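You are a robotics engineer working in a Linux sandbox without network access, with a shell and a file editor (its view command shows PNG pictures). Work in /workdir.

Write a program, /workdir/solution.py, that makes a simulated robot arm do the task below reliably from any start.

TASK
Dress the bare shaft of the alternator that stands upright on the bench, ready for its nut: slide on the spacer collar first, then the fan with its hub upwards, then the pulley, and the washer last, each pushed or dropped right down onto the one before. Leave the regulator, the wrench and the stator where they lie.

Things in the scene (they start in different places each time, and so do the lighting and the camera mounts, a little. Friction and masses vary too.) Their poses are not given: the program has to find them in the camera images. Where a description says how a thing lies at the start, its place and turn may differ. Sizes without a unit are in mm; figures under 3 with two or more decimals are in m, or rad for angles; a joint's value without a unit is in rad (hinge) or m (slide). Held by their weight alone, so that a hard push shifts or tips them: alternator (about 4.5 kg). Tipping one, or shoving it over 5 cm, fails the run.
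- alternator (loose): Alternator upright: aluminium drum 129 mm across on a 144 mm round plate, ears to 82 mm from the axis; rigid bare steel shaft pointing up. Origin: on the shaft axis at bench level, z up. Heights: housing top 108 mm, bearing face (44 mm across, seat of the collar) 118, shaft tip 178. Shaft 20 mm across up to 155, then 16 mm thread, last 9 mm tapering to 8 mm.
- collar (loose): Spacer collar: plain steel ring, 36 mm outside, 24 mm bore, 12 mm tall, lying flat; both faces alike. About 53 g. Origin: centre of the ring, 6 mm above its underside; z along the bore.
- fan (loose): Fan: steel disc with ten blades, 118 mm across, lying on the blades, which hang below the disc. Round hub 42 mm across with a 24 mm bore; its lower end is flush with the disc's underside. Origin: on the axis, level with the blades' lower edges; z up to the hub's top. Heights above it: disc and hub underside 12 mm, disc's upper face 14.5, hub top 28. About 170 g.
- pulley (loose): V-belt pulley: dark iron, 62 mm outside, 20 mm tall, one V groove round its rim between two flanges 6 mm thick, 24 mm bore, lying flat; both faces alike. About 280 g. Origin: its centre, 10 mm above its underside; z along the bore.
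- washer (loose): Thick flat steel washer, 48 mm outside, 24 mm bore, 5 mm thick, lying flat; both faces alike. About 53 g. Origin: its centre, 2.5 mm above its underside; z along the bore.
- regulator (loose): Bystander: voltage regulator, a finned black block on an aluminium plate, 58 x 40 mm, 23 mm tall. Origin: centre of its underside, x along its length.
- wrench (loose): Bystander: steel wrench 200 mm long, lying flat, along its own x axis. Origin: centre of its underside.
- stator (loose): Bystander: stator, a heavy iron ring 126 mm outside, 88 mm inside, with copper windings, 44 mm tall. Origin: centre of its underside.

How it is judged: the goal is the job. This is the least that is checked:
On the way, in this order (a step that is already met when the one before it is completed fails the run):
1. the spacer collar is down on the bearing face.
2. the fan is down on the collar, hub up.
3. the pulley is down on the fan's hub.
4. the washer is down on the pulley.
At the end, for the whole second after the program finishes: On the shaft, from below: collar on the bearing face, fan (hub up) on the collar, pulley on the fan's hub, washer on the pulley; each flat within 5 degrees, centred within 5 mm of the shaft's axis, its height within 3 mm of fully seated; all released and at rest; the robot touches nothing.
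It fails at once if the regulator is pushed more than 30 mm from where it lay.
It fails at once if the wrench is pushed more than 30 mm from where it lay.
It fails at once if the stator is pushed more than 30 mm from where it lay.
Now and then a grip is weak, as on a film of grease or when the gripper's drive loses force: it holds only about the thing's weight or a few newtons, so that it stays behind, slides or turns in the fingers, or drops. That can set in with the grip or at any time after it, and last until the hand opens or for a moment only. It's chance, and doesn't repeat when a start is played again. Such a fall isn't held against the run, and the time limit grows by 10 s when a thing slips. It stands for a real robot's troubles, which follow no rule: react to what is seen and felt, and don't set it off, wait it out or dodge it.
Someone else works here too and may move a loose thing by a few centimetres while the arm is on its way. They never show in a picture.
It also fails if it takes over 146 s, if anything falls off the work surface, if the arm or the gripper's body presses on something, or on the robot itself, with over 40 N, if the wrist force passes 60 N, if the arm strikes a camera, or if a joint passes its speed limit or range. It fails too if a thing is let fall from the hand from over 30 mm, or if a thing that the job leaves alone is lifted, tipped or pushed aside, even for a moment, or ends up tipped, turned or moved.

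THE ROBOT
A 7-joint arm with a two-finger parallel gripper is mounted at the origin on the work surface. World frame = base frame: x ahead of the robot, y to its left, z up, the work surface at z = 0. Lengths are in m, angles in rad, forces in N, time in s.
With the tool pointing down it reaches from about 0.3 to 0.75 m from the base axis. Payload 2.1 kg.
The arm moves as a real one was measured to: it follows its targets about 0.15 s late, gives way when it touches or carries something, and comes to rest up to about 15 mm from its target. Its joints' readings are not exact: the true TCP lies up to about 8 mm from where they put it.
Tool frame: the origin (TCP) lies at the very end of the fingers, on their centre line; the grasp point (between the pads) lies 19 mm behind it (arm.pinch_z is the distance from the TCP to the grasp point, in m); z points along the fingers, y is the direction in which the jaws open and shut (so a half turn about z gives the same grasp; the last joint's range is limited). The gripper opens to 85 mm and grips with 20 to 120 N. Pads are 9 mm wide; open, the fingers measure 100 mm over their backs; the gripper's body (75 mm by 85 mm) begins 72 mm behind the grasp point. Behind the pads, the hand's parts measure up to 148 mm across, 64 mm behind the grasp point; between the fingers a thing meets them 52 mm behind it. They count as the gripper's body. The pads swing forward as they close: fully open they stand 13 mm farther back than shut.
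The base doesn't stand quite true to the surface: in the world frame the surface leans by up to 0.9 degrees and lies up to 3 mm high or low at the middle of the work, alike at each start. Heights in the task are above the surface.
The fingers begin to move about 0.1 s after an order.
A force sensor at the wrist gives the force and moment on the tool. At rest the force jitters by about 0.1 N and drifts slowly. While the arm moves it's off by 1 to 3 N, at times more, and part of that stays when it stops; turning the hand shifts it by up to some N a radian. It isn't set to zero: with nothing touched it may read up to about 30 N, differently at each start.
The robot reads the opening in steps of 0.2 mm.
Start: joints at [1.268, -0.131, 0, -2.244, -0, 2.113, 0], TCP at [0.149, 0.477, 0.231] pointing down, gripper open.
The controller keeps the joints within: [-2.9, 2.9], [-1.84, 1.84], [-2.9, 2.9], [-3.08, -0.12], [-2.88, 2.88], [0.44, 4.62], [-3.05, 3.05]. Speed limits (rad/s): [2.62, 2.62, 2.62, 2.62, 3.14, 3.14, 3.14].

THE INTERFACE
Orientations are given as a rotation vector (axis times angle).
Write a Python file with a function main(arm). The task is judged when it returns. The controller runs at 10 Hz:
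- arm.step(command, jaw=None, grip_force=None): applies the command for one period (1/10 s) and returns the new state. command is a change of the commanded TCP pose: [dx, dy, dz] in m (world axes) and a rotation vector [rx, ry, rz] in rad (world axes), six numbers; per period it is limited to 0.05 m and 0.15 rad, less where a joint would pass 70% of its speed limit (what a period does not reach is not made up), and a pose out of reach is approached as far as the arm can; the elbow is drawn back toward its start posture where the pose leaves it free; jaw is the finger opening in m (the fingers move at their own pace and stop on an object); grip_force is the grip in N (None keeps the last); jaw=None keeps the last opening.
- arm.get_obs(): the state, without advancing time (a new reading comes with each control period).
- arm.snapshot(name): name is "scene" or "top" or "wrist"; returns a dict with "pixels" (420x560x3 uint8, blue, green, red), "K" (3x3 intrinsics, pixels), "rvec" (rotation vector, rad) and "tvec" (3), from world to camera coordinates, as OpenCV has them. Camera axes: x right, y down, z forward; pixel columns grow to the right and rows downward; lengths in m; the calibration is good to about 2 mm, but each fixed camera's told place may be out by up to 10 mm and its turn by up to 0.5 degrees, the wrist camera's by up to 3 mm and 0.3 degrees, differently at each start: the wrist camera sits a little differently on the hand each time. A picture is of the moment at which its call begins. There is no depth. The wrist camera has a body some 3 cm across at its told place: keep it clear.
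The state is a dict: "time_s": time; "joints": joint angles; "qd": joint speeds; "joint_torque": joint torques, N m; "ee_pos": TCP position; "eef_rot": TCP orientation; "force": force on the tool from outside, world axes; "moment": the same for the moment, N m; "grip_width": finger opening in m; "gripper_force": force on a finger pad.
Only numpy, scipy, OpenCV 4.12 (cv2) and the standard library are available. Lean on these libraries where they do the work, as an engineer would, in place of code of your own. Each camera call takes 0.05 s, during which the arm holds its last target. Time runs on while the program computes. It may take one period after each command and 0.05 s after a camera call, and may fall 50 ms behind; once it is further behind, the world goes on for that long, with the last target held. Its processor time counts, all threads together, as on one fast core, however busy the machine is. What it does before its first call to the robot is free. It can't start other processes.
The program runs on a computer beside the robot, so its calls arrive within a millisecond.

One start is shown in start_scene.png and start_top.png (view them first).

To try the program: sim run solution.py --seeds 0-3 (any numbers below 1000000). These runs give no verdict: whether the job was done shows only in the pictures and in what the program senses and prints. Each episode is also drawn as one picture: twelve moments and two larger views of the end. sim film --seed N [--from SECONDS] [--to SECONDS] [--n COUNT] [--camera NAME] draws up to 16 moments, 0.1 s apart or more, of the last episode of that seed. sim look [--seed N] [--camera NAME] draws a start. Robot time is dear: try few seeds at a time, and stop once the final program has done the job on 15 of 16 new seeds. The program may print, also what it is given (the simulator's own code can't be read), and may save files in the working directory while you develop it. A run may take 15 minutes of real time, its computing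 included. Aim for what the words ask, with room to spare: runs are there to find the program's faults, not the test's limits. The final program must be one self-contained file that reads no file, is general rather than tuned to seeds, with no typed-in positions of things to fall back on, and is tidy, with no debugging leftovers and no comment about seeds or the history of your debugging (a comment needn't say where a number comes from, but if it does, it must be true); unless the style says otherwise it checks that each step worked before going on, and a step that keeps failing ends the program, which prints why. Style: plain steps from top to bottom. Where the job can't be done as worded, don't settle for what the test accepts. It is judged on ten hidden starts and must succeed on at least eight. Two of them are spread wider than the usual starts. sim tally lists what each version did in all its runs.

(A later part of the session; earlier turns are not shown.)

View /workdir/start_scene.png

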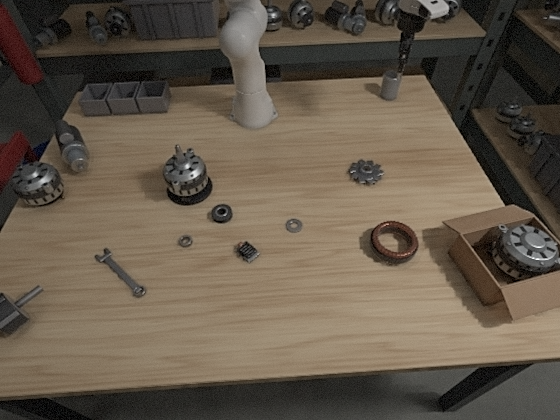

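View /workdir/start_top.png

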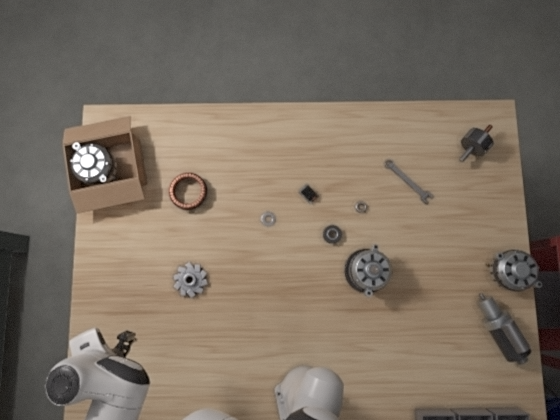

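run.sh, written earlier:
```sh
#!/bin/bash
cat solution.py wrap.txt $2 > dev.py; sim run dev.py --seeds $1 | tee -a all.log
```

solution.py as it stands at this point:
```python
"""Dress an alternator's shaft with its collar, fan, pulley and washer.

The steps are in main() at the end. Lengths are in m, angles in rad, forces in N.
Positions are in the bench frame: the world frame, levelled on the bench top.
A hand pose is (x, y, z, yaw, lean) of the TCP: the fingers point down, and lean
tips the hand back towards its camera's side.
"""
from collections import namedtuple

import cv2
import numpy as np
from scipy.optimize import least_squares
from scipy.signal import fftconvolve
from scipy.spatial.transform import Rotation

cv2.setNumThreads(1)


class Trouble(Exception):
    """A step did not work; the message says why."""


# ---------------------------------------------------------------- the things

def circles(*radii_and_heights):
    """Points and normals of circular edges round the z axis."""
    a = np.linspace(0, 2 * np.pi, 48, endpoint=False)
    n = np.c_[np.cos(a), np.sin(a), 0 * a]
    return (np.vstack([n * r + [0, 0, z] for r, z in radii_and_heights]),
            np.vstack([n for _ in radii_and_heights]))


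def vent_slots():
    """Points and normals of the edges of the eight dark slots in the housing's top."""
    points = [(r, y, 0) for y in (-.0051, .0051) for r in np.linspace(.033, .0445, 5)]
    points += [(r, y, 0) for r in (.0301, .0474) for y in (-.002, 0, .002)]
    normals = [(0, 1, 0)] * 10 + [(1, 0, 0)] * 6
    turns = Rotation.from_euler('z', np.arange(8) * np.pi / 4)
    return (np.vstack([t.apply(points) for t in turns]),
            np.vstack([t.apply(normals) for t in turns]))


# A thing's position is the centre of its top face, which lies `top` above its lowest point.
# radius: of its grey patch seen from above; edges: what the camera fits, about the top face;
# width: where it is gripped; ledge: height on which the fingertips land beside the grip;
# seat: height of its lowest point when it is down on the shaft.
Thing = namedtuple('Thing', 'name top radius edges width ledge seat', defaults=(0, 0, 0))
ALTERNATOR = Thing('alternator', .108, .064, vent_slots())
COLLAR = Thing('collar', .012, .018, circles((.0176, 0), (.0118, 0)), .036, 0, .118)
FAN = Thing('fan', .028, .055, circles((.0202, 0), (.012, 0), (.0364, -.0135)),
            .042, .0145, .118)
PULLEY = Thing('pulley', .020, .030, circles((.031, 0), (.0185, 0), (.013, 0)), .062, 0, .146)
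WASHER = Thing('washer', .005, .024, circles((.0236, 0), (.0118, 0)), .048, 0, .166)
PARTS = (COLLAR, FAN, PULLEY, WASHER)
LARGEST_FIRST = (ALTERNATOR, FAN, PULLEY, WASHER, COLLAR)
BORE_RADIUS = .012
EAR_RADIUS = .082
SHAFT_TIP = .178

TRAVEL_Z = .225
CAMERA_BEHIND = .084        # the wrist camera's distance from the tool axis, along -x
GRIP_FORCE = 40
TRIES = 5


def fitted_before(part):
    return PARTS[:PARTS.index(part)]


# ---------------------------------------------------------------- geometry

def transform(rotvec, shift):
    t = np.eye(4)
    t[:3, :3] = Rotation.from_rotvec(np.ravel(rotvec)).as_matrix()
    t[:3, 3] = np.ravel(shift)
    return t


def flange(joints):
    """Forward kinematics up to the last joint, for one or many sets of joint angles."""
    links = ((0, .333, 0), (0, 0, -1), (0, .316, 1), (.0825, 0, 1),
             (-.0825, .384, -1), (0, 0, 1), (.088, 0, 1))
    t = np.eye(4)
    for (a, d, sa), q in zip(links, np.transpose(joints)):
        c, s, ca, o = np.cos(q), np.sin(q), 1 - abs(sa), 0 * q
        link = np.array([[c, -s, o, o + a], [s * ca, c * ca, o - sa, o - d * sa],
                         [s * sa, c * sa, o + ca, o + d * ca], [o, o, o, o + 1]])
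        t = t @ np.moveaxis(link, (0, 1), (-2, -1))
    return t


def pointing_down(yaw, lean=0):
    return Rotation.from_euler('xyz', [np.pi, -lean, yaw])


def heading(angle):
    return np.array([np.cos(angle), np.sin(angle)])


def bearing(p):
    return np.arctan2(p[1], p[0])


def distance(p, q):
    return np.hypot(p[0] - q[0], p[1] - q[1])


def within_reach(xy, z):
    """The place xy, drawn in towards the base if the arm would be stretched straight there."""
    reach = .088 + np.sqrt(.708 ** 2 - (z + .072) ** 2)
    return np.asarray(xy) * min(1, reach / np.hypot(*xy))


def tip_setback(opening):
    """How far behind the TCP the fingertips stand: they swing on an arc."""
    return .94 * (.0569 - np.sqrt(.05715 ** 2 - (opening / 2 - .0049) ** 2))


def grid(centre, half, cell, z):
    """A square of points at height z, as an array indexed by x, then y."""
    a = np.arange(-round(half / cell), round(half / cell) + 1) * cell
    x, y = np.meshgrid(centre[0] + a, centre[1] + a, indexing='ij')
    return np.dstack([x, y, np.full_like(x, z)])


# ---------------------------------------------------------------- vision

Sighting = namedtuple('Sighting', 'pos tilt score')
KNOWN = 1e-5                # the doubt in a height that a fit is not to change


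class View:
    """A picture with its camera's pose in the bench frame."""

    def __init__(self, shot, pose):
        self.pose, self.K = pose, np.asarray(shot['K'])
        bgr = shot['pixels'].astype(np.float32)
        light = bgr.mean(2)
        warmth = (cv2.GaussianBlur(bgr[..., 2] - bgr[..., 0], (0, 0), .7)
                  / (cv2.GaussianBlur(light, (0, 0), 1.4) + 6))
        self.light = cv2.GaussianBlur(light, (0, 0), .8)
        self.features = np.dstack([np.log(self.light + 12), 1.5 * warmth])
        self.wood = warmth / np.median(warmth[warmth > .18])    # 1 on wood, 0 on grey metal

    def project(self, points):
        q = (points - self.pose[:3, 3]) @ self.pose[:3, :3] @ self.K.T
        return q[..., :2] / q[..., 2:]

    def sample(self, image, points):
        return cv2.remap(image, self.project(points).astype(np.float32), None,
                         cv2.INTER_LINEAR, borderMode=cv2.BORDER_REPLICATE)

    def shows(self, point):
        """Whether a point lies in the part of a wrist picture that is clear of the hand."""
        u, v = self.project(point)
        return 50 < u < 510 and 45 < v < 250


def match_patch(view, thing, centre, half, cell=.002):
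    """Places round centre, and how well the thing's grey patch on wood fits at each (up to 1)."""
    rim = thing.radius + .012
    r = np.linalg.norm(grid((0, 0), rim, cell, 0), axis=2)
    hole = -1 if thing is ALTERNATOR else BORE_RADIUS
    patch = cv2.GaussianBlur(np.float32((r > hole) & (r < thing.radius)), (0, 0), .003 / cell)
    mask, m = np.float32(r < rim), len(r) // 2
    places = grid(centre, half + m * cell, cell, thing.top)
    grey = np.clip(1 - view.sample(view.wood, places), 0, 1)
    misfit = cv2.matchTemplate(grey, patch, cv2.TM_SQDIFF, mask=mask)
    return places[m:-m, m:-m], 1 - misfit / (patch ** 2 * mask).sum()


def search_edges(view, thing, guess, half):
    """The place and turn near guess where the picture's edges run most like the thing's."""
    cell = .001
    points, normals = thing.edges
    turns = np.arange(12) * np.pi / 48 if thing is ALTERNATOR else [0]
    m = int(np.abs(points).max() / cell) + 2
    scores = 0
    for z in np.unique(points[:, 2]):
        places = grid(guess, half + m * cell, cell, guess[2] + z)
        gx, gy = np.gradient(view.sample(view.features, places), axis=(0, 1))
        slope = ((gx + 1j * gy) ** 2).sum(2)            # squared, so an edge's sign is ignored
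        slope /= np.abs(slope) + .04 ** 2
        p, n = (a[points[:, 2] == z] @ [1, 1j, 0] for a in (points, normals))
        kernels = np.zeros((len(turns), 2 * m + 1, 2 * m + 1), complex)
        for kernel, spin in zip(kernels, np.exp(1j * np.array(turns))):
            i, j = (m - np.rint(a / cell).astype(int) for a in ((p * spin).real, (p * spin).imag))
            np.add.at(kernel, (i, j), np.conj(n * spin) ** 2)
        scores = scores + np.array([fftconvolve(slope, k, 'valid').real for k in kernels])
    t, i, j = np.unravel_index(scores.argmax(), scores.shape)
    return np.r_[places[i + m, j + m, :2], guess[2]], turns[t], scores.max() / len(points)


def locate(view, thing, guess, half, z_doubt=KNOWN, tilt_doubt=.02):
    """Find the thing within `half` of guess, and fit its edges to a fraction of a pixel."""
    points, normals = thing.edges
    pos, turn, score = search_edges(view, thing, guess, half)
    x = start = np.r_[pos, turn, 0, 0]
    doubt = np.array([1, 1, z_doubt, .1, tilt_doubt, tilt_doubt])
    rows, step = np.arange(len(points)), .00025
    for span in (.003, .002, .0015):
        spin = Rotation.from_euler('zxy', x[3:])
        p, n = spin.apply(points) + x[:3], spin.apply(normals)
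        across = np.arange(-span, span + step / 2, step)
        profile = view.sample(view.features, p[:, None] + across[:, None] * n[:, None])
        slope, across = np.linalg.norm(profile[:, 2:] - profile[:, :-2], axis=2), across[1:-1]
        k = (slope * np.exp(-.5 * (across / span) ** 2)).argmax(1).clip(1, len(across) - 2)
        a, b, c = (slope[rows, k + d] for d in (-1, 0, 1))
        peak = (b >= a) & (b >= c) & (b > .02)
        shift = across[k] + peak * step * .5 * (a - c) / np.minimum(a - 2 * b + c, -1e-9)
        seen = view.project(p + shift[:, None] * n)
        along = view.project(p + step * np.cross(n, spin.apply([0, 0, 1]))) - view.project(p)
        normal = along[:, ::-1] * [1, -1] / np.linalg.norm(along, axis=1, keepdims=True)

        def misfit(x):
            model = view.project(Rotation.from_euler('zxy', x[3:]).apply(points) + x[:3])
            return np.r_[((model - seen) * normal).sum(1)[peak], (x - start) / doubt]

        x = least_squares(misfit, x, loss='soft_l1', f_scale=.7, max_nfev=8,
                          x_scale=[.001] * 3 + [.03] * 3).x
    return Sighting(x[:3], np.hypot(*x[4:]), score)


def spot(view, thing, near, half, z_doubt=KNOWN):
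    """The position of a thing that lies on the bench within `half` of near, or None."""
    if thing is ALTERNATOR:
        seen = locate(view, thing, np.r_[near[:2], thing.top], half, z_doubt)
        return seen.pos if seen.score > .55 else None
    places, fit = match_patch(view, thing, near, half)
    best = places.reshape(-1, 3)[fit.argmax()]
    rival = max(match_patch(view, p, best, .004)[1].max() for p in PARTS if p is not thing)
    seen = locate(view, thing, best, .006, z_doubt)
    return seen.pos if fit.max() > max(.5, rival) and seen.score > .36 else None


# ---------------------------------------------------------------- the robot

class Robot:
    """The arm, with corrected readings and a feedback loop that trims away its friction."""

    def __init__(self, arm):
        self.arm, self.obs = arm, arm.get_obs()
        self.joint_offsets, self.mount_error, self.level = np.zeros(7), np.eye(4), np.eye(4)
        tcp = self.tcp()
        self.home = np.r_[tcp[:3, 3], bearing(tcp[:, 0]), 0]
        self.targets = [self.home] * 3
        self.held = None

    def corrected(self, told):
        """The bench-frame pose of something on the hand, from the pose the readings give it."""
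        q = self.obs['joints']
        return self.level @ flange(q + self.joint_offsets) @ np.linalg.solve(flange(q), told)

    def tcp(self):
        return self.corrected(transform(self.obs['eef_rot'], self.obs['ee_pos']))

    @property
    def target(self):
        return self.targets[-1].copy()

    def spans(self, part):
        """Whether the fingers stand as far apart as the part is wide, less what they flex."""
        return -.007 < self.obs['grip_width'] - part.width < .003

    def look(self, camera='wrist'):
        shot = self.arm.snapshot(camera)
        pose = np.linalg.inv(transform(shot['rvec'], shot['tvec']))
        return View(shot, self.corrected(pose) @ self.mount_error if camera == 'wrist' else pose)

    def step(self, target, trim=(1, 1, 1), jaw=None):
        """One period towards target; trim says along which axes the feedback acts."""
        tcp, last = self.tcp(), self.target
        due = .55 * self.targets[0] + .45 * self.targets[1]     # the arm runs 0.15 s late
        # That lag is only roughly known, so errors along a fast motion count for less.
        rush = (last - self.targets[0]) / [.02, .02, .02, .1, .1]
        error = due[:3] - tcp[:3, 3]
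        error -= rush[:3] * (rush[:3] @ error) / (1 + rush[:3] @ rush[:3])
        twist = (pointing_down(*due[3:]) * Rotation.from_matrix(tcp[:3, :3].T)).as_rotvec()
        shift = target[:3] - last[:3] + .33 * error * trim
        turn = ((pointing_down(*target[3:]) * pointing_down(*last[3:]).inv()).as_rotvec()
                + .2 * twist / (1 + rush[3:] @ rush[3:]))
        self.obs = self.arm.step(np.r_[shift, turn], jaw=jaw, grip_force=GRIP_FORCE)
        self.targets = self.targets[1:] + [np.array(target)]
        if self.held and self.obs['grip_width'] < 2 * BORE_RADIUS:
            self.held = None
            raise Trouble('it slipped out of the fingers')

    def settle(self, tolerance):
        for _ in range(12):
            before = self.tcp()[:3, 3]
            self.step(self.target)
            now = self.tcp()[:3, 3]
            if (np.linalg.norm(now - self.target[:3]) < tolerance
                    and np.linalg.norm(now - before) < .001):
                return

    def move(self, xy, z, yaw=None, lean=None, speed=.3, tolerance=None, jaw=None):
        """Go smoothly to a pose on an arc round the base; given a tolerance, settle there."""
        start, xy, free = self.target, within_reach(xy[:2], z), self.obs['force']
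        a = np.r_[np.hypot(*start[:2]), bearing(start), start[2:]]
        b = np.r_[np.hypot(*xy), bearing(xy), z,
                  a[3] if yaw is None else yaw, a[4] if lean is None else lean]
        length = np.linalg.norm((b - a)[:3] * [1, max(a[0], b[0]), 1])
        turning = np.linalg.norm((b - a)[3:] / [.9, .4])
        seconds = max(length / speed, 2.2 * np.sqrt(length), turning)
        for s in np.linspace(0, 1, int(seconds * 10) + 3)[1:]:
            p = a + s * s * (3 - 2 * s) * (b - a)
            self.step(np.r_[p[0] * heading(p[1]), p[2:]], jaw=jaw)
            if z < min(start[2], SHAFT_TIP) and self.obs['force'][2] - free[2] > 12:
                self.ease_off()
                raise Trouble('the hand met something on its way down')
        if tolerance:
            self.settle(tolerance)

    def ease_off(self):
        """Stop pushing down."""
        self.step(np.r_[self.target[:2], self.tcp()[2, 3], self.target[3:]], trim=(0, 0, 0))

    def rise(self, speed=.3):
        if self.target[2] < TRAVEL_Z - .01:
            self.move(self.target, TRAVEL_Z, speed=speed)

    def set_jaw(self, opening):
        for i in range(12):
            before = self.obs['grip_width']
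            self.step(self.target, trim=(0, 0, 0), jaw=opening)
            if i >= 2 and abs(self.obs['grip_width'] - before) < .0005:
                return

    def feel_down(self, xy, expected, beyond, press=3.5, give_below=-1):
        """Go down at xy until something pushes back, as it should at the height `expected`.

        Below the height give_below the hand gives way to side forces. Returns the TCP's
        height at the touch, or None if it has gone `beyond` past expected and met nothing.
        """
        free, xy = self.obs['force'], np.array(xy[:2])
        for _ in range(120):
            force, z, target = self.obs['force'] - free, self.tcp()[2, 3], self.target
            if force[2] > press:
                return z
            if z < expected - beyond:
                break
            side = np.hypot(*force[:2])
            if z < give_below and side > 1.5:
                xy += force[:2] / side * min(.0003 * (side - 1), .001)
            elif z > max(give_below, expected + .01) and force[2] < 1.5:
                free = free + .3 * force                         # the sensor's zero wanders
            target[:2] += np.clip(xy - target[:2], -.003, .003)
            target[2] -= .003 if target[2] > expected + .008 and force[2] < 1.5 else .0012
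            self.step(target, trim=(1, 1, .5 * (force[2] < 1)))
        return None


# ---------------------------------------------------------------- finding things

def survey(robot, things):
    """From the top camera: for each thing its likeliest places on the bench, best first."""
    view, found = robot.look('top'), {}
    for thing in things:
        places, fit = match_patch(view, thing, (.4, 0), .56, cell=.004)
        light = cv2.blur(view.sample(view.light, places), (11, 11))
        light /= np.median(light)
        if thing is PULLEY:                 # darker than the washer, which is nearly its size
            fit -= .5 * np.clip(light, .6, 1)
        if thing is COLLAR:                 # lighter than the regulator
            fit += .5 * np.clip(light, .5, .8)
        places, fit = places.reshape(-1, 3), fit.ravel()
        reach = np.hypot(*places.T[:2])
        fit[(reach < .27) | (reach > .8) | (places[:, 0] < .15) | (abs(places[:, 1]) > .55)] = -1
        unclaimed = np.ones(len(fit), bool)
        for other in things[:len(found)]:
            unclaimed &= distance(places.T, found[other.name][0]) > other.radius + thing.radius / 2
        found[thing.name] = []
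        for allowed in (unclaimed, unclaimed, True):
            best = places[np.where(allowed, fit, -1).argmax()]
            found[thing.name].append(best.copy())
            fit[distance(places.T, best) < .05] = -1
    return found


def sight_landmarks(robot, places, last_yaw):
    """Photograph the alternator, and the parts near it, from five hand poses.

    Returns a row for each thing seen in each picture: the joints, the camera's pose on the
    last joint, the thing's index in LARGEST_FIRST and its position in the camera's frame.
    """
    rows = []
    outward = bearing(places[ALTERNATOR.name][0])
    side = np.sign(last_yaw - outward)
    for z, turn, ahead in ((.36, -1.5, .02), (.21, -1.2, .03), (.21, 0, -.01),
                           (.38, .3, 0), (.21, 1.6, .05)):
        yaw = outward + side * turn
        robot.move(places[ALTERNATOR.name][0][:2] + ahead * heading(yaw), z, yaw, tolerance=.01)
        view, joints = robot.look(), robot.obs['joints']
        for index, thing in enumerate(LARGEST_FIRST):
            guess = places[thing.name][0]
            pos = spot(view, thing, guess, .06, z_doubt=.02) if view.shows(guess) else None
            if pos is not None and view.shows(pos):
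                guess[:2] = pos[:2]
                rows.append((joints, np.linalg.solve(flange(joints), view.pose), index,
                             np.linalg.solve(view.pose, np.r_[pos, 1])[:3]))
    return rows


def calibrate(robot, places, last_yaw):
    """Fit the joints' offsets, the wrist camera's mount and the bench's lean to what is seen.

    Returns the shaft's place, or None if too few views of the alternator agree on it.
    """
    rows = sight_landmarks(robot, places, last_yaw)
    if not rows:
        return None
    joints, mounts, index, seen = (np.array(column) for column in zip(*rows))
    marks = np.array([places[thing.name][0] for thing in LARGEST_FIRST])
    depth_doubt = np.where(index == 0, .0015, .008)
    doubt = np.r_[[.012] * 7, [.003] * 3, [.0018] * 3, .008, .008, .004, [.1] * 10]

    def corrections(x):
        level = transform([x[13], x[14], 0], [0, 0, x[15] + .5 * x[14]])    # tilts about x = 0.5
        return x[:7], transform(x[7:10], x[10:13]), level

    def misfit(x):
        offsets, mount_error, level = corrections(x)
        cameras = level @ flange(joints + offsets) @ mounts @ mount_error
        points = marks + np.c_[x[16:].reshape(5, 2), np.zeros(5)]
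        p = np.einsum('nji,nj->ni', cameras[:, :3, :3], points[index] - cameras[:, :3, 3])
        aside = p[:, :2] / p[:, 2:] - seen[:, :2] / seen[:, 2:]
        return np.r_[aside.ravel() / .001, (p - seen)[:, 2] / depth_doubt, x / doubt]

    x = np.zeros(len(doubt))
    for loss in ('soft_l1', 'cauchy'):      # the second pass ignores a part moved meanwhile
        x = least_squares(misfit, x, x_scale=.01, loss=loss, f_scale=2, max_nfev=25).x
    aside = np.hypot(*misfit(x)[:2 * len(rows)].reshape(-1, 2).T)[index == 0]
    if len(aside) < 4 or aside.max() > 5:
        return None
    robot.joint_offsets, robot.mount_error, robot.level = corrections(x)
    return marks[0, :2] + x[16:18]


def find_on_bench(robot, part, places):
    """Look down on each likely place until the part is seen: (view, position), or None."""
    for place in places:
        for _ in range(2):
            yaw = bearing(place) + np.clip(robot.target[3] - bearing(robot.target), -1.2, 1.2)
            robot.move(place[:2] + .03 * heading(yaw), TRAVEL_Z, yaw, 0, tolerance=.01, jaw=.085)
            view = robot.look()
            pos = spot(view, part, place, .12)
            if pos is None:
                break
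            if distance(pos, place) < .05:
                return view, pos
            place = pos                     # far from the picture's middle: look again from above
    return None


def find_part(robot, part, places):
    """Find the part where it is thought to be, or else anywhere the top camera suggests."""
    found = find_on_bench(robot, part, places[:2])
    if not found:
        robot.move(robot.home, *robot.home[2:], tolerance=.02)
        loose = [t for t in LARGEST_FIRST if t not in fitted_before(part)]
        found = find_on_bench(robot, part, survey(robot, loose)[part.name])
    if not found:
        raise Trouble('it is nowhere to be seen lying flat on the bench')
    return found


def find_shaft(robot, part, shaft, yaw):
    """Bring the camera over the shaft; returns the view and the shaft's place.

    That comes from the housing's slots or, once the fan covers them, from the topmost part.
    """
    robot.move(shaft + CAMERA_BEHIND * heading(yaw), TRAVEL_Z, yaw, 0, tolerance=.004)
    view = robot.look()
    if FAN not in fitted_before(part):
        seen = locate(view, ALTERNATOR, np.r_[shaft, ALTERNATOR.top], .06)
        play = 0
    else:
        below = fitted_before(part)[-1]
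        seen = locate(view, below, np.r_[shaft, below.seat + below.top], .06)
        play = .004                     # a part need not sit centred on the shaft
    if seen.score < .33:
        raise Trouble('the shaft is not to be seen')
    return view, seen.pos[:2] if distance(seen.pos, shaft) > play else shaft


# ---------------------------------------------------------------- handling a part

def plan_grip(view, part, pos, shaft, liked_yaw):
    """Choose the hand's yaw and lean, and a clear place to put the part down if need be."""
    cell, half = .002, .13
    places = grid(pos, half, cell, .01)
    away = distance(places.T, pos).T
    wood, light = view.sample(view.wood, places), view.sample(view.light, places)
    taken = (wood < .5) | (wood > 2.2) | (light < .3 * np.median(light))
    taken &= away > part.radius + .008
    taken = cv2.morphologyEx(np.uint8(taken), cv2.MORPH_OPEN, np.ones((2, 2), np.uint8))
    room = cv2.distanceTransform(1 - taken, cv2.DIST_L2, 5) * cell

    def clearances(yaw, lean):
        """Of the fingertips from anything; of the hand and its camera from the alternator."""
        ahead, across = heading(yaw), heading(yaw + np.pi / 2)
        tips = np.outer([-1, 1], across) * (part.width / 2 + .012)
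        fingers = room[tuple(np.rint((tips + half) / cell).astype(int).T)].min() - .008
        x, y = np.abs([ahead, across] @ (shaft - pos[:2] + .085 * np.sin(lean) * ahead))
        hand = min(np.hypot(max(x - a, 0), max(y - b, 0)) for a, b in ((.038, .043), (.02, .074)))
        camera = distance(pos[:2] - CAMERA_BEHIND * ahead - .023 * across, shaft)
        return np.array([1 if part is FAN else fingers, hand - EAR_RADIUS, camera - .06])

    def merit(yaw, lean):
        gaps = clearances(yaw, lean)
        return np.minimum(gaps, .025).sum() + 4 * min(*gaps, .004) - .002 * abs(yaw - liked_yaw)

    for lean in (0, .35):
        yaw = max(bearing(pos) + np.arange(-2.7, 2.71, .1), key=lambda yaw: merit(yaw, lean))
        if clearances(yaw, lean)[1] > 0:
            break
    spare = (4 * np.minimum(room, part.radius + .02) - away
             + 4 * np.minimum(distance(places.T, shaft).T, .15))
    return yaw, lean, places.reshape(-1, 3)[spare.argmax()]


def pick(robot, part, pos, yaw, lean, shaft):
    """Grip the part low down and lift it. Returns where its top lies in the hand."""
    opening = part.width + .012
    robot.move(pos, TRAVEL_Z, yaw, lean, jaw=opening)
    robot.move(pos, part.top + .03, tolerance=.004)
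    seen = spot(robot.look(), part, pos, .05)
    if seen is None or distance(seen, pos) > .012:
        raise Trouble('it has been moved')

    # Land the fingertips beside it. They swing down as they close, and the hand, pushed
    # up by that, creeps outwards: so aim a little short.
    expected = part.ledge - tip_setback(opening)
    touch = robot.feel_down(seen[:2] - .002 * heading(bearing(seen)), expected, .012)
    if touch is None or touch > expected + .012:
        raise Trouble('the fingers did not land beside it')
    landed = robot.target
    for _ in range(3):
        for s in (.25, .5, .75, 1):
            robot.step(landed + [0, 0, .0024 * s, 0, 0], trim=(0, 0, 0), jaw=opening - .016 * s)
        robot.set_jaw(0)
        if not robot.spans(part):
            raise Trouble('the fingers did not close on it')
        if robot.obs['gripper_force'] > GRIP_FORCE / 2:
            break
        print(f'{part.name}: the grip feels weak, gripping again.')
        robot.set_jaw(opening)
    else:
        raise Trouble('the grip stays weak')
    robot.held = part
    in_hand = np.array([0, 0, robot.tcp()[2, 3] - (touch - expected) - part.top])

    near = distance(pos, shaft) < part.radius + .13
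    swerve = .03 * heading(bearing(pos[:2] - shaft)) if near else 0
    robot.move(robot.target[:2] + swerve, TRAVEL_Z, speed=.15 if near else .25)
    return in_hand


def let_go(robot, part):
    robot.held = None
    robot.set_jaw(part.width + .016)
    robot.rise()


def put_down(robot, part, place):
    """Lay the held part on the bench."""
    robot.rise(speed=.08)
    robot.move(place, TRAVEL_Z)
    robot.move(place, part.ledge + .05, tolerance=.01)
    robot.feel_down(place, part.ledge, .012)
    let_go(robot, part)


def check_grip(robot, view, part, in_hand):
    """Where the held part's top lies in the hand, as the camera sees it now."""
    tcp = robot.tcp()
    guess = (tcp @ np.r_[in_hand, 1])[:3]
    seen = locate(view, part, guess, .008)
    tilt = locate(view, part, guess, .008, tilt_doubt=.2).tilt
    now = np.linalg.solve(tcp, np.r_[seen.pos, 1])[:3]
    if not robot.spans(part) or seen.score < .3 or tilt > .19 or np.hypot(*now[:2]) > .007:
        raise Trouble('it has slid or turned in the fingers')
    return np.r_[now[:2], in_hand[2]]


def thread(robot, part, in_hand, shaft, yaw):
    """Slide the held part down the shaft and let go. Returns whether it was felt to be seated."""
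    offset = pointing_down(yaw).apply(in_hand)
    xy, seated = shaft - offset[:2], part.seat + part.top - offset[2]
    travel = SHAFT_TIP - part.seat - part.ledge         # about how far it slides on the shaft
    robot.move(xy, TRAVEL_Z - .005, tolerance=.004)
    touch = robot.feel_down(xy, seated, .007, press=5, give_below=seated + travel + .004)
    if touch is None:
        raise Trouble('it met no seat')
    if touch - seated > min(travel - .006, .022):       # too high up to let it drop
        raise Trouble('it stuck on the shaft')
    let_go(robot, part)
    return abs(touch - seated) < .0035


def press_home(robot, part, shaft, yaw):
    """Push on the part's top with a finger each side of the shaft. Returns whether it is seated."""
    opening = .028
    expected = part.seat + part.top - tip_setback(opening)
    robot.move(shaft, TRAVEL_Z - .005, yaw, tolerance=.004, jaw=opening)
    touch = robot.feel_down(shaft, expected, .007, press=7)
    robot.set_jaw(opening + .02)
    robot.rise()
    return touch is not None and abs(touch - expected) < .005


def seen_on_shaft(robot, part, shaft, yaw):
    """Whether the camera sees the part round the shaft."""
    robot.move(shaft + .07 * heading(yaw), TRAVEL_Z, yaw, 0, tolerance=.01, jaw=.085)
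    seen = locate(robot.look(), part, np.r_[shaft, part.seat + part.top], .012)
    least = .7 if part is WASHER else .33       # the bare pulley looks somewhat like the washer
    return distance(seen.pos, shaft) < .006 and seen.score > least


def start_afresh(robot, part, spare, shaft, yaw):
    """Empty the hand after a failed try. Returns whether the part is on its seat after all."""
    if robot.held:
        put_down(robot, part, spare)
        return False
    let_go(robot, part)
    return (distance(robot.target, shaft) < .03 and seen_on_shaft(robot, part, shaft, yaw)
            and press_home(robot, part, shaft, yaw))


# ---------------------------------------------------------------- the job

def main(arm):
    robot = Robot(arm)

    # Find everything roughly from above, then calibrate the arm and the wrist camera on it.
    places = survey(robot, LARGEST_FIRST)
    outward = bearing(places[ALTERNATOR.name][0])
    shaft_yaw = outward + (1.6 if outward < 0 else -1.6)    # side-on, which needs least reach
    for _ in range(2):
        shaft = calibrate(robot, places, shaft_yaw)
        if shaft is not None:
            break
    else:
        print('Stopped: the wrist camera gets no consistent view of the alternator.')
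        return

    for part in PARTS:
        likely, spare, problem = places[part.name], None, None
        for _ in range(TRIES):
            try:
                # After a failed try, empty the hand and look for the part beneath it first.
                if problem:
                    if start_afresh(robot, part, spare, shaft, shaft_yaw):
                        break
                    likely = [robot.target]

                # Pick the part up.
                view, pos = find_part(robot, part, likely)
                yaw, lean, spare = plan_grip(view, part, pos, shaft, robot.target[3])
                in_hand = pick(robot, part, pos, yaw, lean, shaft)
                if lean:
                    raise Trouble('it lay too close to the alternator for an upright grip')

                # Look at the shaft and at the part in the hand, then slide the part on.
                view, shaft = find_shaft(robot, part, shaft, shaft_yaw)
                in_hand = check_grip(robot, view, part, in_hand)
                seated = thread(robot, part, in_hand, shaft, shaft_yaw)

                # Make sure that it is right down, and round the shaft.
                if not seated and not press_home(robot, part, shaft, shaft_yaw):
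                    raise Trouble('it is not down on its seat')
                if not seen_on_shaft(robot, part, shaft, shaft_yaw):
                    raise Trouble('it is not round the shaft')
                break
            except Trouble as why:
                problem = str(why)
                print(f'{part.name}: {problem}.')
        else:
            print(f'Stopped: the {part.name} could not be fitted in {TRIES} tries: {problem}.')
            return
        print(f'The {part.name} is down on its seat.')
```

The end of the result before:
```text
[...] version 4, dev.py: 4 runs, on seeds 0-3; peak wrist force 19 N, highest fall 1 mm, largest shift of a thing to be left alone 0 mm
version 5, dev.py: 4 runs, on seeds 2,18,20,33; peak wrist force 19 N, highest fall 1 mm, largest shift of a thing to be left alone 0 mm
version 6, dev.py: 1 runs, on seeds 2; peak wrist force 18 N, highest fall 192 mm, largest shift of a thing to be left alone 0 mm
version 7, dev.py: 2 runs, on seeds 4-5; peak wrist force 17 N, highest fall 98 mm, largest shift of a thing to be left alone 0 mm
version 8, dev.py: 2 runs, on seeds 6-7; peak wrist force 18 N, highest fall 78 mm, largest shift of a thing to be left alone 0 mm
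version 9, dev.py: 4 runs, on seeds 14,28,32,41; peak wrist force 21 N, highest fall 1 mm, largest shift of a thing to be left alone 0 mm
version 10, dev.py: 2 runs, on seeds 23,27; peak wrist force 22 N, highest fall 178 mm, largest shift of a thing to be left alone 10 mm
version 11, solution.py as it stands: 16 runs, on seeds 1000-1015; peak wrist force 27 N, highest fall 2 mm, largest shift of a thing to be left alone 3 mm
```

```bash
cd /workdir; sim tally solution.py; python3 - <<'E'
import cv2,glob,numpy as np
I=[]
for s in range(1000,1016):
    import subprocess
    f=subprocess.run(f'sim look --seed {s} --camera top',shell=True,capture_output=True,text=True).stdout.split()[-1]
    im=cv2.resize(cv2.imread(f)[130:320,150:450],None,fx=1.5,fy=1.5);cv2.putText(im,str(s),(5,20),0,.6,(0,255,0),2);I.append(im)
cv2.imwrite('m.png',np.vstack([np.hstack(I[k:k+4]) for k in range(0,16,4)]))
E
```

View /workdir/m.png

```text
version 1, probe0.py: 1 runs, on seeds 0; peak wrist force 0 N, highest fall 0 mm, largest shift of a thing to be left alone 0 mm
version 2, probe1.py: 1 runs, on seeds 0; peak wrist force 2 N, highest fall 0 mm, largest shift of a thing to be left alone 0 mm
version 3, dev.py: 1 runs, on seeds 0; peak wrist force 8 N, highest fall 0 mm, largest shift of a thing to be left alone 0 mm
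version 4, dev.py: 4 runs, on seeds 0-3; peak wrist force 19 N, highest fall 1 mm, largest shift of a thing to be left alone 0 mm
version 5, dev.py: 4 runs, on seeds 2,18,20,33; peak wrist force 19 N, highest fall 1 mm, largest shift of a thing to be left alone 0 mm
version 6, dev.py: 1 runs, on seeds 2; peak wrist force 18 N, highest fall 192 mm, largest shift of a thing to be left alone 0 mm
version 7, dev.py: 2 runs, on seeds 4-5; peak wrist force 17 N, highest fall 98 mm, largest shift of a thing to be left alone 0 mm
version 8, dev.py: 2 runs, on seeds 6-7; peak wrist force 18 N, highest fall 78 mm, largest shift of a thing to be left alone 0 mm
version 9, dev.py: 4 runs, on seeds 14,28,32,41; peak wrist force 21 N, highest fall 1 mm, largest shift of a thing to be left alone 0 mm
version 10, dev.py: 2 runs, on seeds 23,27; peak wrist force 22 N, highest fall 178 mm, largest shift of a thing to be left alone 10 mm
version 11, solution.py as it stands: 16 runs, on seeds 1000-1015; peak wrist force 27 N, highest fall 2 mm, largest shift of a thing to be left alone 3 mm
```

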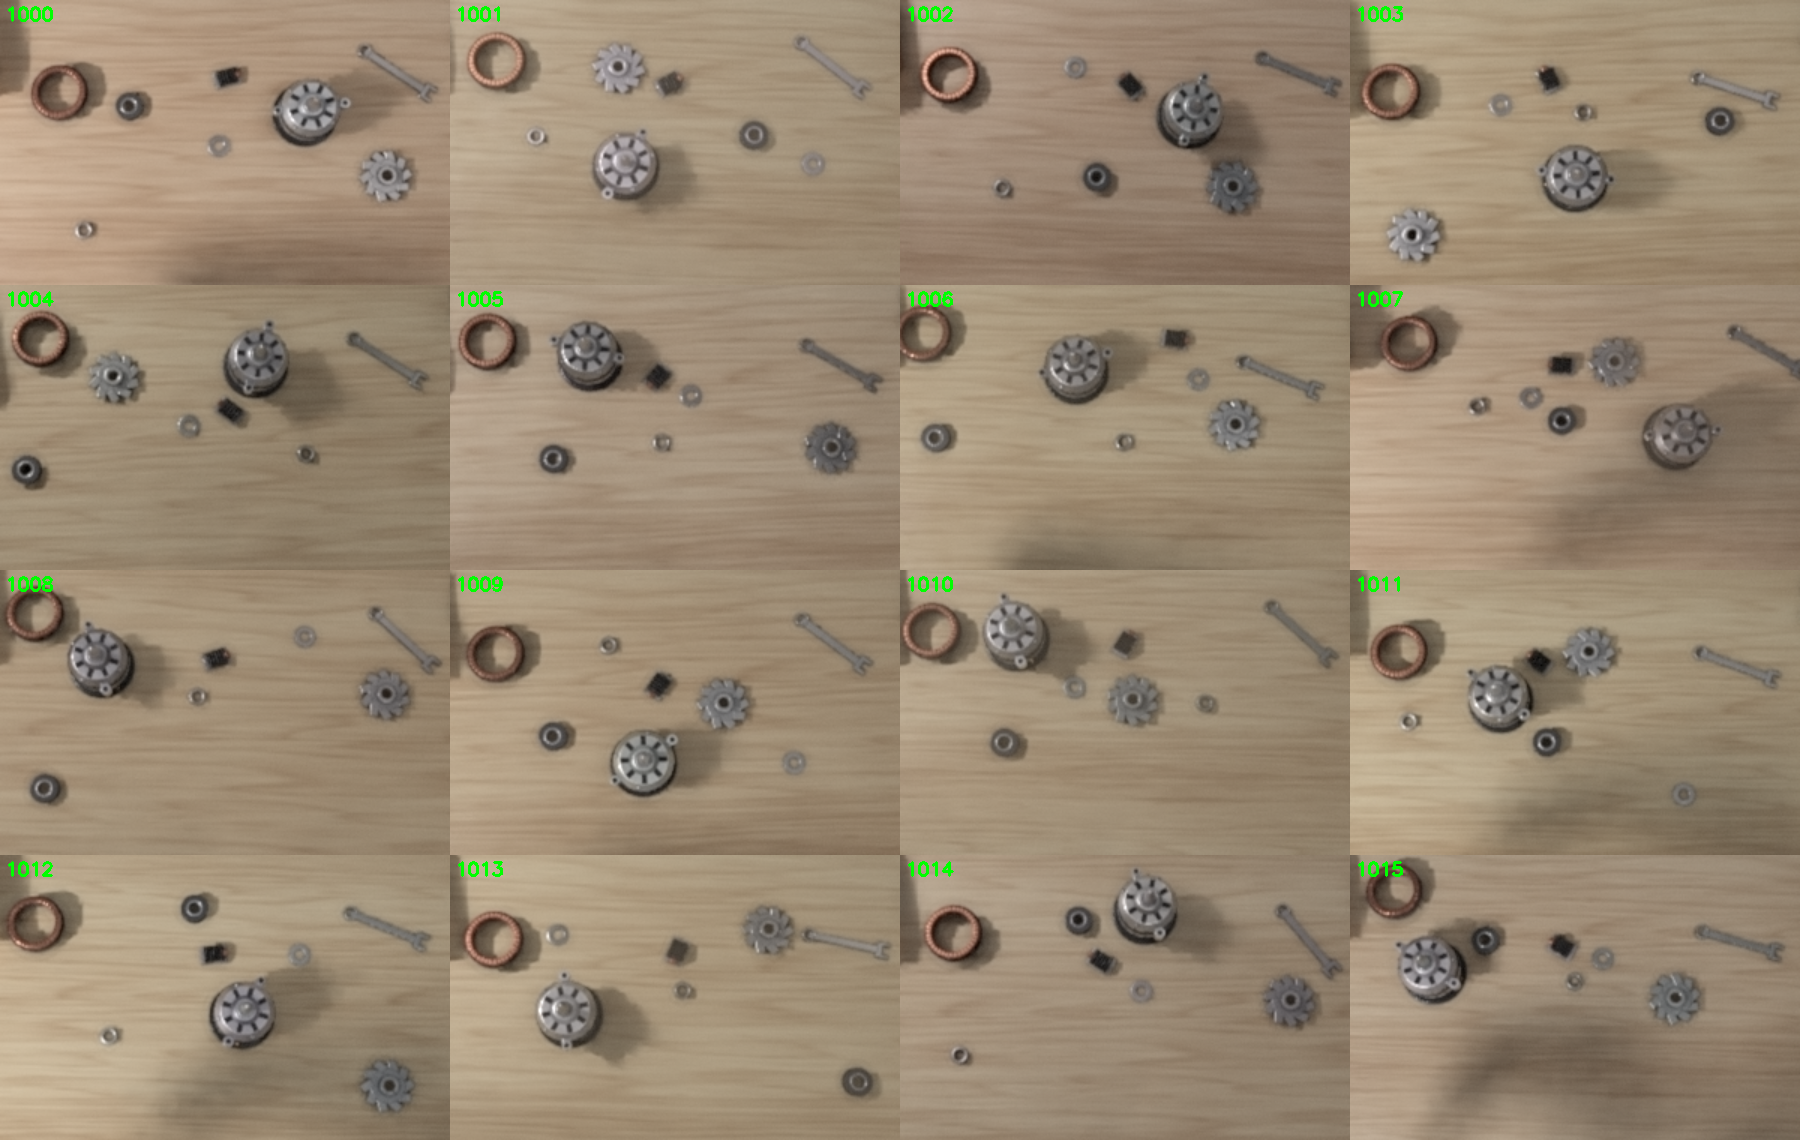

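```bash
cd /workdir; cat > an5.py <<'E'
import subprocess,cv2,numpy as np
def fr(s,t,cam):
    o=subprocess.run(f'sim film --seed {s} --from {t} --to {t} --n 1 --camera {cam}',shell=True,capture_output=True,text=True);return cv2.imread(o.stdout.split()[-1])
I=[]
for s in (1001,1003,1007,1011,1013,1014):
    a,b=fr(s,0.1,'scene'),fr(s,80,'scene');print(a.shape)
    g=lambda x:cv2.GaussianBlur(x.astype(np.float32).mean(2),(0,0),.8)
    h,w=a.shape[:2];d=np.clip(128+3*(g(b)-g(a)),0,255).astype(np.uint8)[int(h*.35):int(h*.8),int(w*.1):int(w*.85)]
    d=cv2.resize(d,(900,400),interpolation=cv2.INTER_CUBIC);cv2.putText(d,str(s),(5,20),0,.6,255,2);I.append(d)
cv2.imwrite('m.png',np.vstack([np.hstack(I[k:k+2]) for k in(0,2,4)]))
E
python3 an5.py
```

View /workdir/m.png

```text
(450, 1200, 3)
(450, 1200, 3)
(450, 1200, 3)
(450, 1200, 3)
(450, 1200, 3)
(450, 1200, 3)
```

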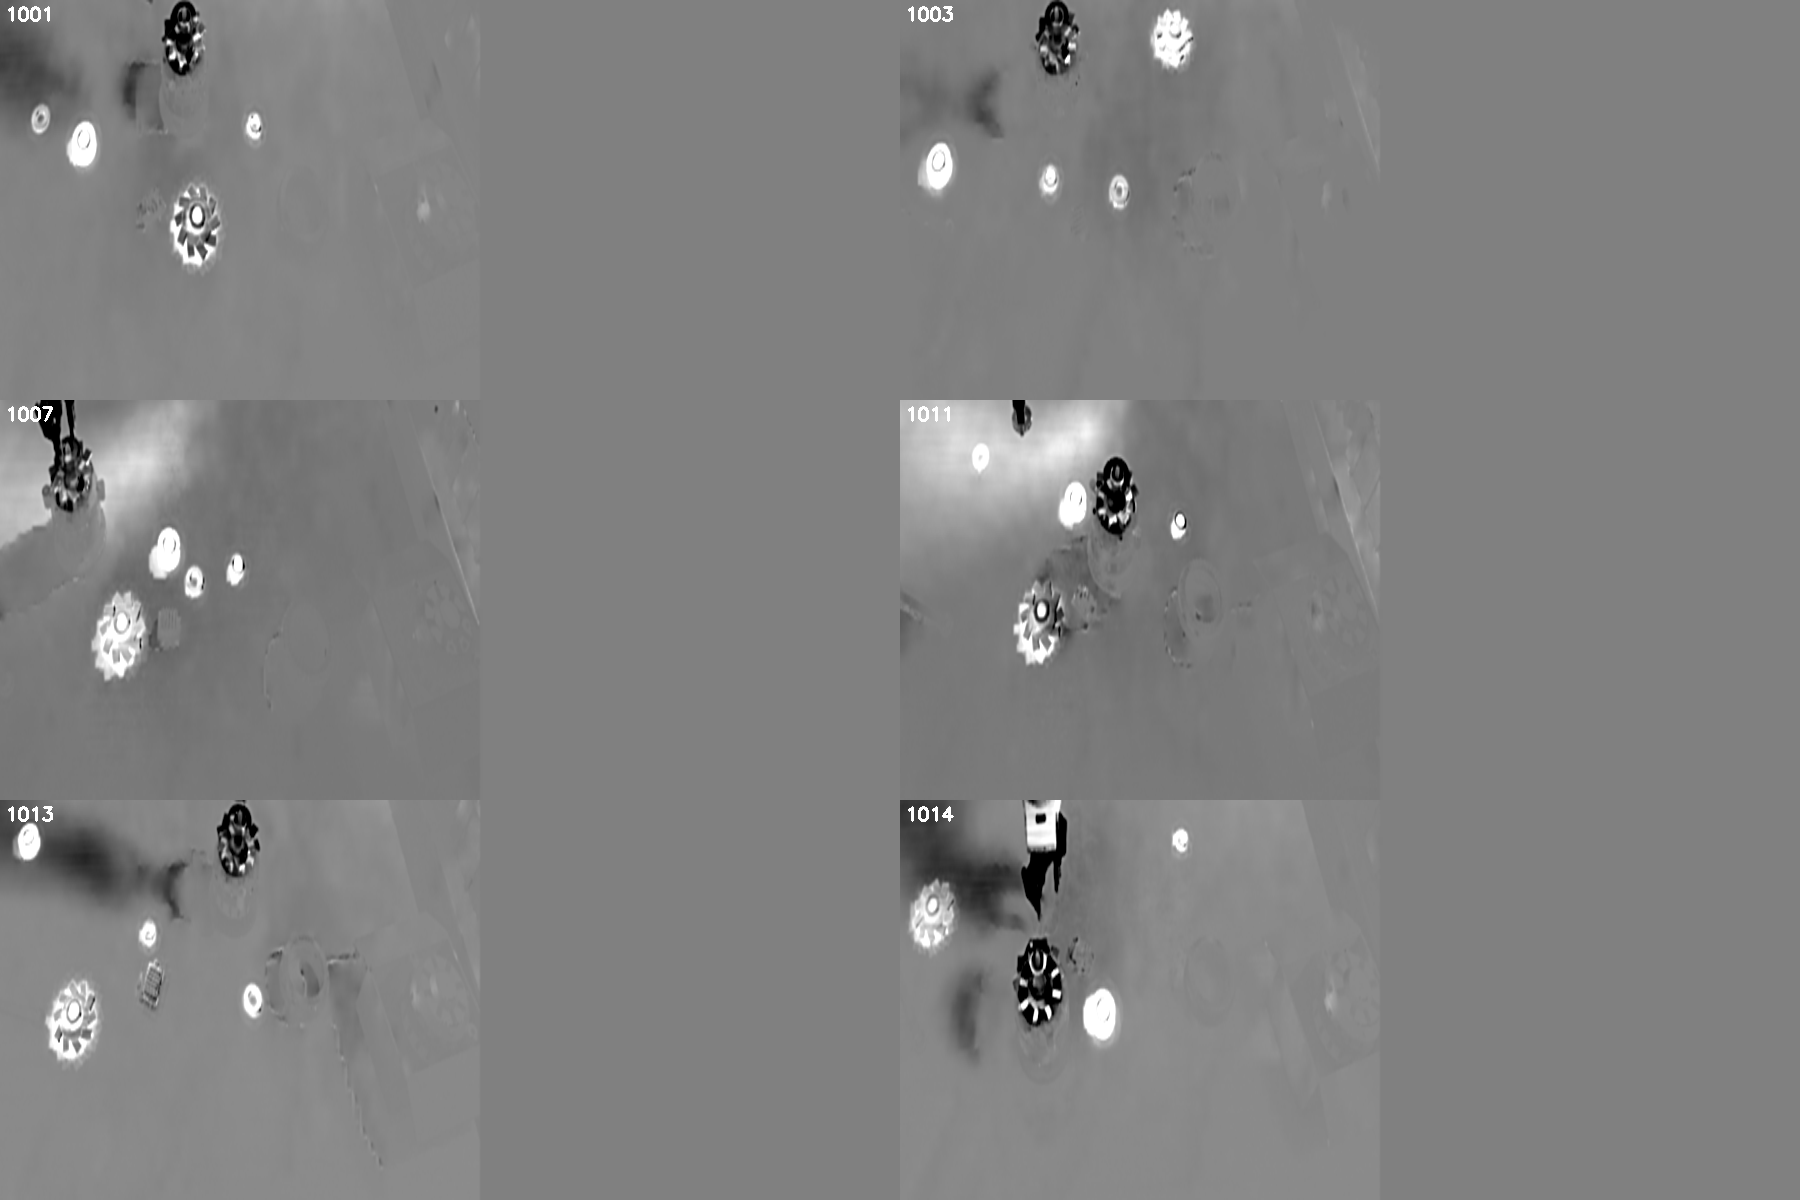

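```bash
cd /workdir; cp $(sim film --seed 1013 --from 10.4 --to 19.4 --n 16 --camera wrist | awk '{print $NF}' | tail -1) m.png
```

View /workdir/m.png

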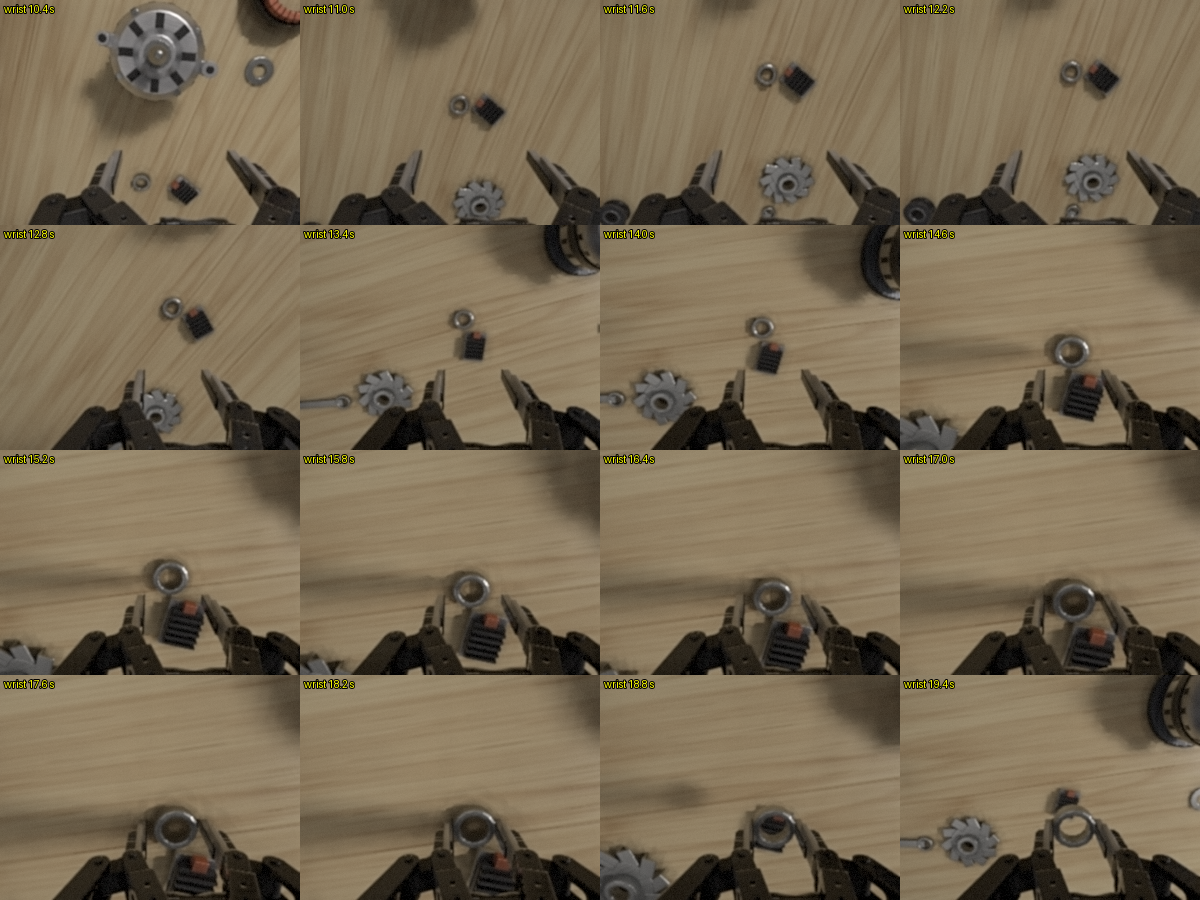

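```bash
cd /workdir; python3 - <<'E'
s=open('solution_dev.py').read()
def rep(a,b):
    global s
    assert s.count(a)==1,a
    s=s.replace(a,b)
rep("def pick(robot, part, pos, yaw, lean, shaft):\n    \"\"\"Grip the part low down and lift it.","def grip(robot, part, pos, yaw, lean):\n    \"\"\"Grip the part low down.")
rep("""    in_hand = np.array([0, 0, robot.tcp()[2, 3] - (touch - expected) - part.top])

    near = distance(pos, shaft) < part.radius + .13
    swerve = .03 * heading(bearing(pos[:2] - shaft)) if near else 0
    robot.move(robot.target[:2] + swerve, TRAVEL_Z, speed=.15 if near else .25)
    return in_hand
""","""    return np.array([0, 0, robot.tcp()[2, 3] - (touch - expected) - part.top])


def lift(robot, part, pos, spare, shaft):
    \"\"\"Raise the held part. The arm sways as it rises, so keep away from what stands close by.\"\"\"
    speed, swerve = .25, 0
    if distance(spare, pos) > .005:
        tcp = robot.tcp()[:3, 3]
        robot.move(tcp[:2] + .008 * heading(bearing(spare - pos)), tcp[2] + .006,
                   speed=.015, tolerance=.003)
        speed = .15
    if distance(pos, shaft) < part.radius + .13:
        speed, swerve = .15, .03 * heading(bearing(pos[:2] - shaft))
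    robot.move(robot.target[:2] + swerve, TRAVEL_Z, speed=speed)
""")
rep("""                in_hand = pick(robot, part, pos, yaw, lean, shaft)
""","""                in_hand = grip(robot, part, pos, yaw, lean)
                lift(robot, part, pos, spare, shaft)
""")
rep("and a clear place to put the part down if need be.","and the nearest place where the part would lie clear.")
rep("    return yaw, lean, places.reshape","    print('   spare', (places.reshape(-1, 3)[spare.argmax()] - pos).round(3))  # DEV\n    return yaw, lean, places.reshape")
open('solution_dev.py','w').write(s)
open('solution.py','w').write(''.join(l for l in s.splitlines(True) if '# DEV' not in l))
E
awk 'length>100' solution.py; sed "s/PLAN/washer=(.01,.195)/" inj.txt > i1.txt; ./run.sh 1013,1001 i1.txt | grep -v "spot\|  grip\|  side"; sim tally | tail -1
```

```text
seed 1013: ran (92.12 s, 0.23 s of it while the program computed)
  peaks (forces smoothed over 0.04 s; joint_speed as a share of its limit): {'wrist_N': 17.04, 'joint_speed': 0.47}; upsets: ['collar was moved 30 mm at 10.9 s']
  printed:
    REC 26.2888
       cal 9 [-0.01  0.16 -0.13  0.01  1.4  -0.49  0.41  0.05 -0.03 -0.01] [ 2.7 -1.2 -0.5] [-0.06  0.21] 0.3 aside [1.  0.  0.3 0.6 0.4]
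    collar 9.9
       plan -0.1 0 [0.027 0.1   0.191]
       spare [-0.008  0.    -0.002]
       touch -0.0029 err -0.1 [-3.1  0.6  7.1] [ 0.0007 -0.      0.0037]
       shaft 0.92 [-0.2  0.2]
       in hand [  0.1   0.4 -12.8] [  0.    0.  -12.8] 2.1 0.74
       touch 0.1162 err -1.0 [-1.3 -0.7  5.1] [ 0.     -0.0001  0.0054]
       placed [1.8 0.1] 0.66
    The collar is down on its seat.
    fan 31.6
       plan -1.2 0 [1.    0.345 0.33 ]
       spare [ 0.     0.    -0.018]
       touch 0.0119 err 1.4 [-0.8  0.2  3.7] [ 0.0008 -0.0003  0.0055]
       shaft 0.93 [-0.  0.]
       in hand [ -0.5   0.2 -15. ] [  0.   0. -15.] 1.7 0.55
       touch 0.1321 err 1.0 [-1.  -0.3  5. ] [0.0004 0.     0.0063]
       placed [1.7 0.7] 0.54
    The fan is down on its seat.
    pulley 50.5
       plan -1.2 0 [6.80564687e+35 5.11000000e-01 4.94000000e-01]
       spare [ 0.    0.   -0.01]
       touch -0.0065 err 2.6 [-2.1  1.9  3.5] [ 0.0002 -0.0004  0.0023]
       shaft 0.6 [1.9 1.1]
       in hand [ -1.4   0.5 -24.9] [  0.    0.  -24.9] 3.9 0.77
       touch 0.1403 err -0.7 [-0.9 -0.3  5.8] [0.0004 0.     0.0067]
       placed [1.4 0.5] 0.72
    The pulley is down on its seat.
    washer 70.3
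       plan -1.2 0 [0.051 0.027 0.071]
       spare [0.    0.    0.005]
       touch -0.0067 err -1.5 [-2.3 -0.6  9.4] [0.0009 0.0001 0.0021]
       shaft 0.69 [1.7 0.4]
       in hand [-0.9  0.6 -7.2] [ 0.   0.  -7.2] 4.5 0.86
       INJECT washer [0.477 0.217 0.192] 0.002
    washer: it slipped out of the fingers.
    washer 83.3
       placed [0.8 0.5] 0.9
       touch 0.1697 err -0.9 [-1.2 -0.2  7.7] [0.0004 0.0005 0.0085]
    The washer is down on its seat.
seed 1001: ran (91.61 s, 0.21 s of it while the program computed)
  peaks (forces smoothed over 0.04 s; joint_speed as a share of its limit): {'wrist_N': 16.86, 'joint_speed': 0.43}; upsets: ['collar was moved 31 mm at 12.2 s']
  printed:
    REC 12.2498
       cal 8 [-0.01  0.05  0.38  0.18  1.51 -0.58  0.52  0.06 -0.09  0.  ] [-0.4 -2.7 -0.4] [-0.02  0.03] -0.8 aside [0.7 0.2 0.2 0.5 0.4]
    collar 9.6
       plan -1.2 0 [0.084 0.048 0.173]
       spare [ 0.     0.    -0.002]
    collar: it has been moved.
    collar 14.0
       plan -1.2 0 [0.061 0.078 0.197]
       spare [ 0.     0.    -0.002]
       touch -0.0032 err -0.4 [-2.8 -1.5  5.8] [0.001  0.0003 0.0034]
       shaft 0.82 [-0.  -0.7]
       in hand [ -0.7   0.2 -12.9] [  0.    0.  -12.9] 1.5 0.81
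       touch 0.1181 err 1.0 [-1.5  1.7  5.5] [ 0.0003 -0.0011  0.0025]
       placed [0.8 0.4] 0.62
    The collar is down on its seat.
    fan 32.6
       plan -1.2 0 [1.    0.06  0.115]
       spare [ 0.     0.    -0.018]
       touch 0.012 err 1.4 [-0.9 -0.4  3.8] [0.0011 0.0001 0.0056]
    fan: the grip feels weak, gripping again.
       shaft 0.83 [0.1 0. ]
       in hand [ -1.2   0.3 -15.3] [  0.    0.  -15.3] 1.3 0.57
       touch 0.1319 err 1.2 [-1.9  0.4  5.6] [0.0004 0.0008 0.0055]
       placed [-1.1  0.6] 0.58
    The fan is down on its seat.
    pulley 51.7
       plan -1.2 0 [0.096 0.16  0.14 ]
       spare [ 0.    0.   -0.01]
       touch -0.0071 err 1.9 [-1.9  1.1  3.6] [0.0005 0.     0.0029]
       shaft 0.62 [-0.9  0.8]
       in hand [  0.2   0.4 -25.1] [  0.   0. -25.] 2.0 0.81
       touch 0.1421 err 1.2 [-2.2  0.7  6.1] [0.0007 0.0002 0.0061]
       placed [1.2 0.5] 0.78
    The pulley is down on its seat.
    washer 69.6
       plan -1.2 0 [6.80564687e+35 2.80000000e-01 2.62000000e-01]
       spare [0.    0.    0.005]
       touch -0.0026 err 2.6 [-2.1  1.2  4.9] [ 0.0008 -0.0009  0.0038]
       shaft 0.79 [0.9 0.8]
       in hand [-1.7  0.3 -7.5] [ 0.   0.  -7.5] 0.6 0.86
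       INJECT washer [0.448 0.09  0.192] 0.001
    washer: it slipped out of the fingers.
    washer 82.9
       placed [ 1.2 -1. ] 0.97
       touch 0.1715 err 1.0 [-1.7 -0.4  7.2] [0.0005 0.0007 0.0079]
    The washer is down on its seat.
seed 1001 drawn, picture: /workdir/pics/film_40_1001.png
seed 1013 drawn, picture: /workdir/pics/film_40_1013.png
2 run
The program as it stands hasn't run.
```

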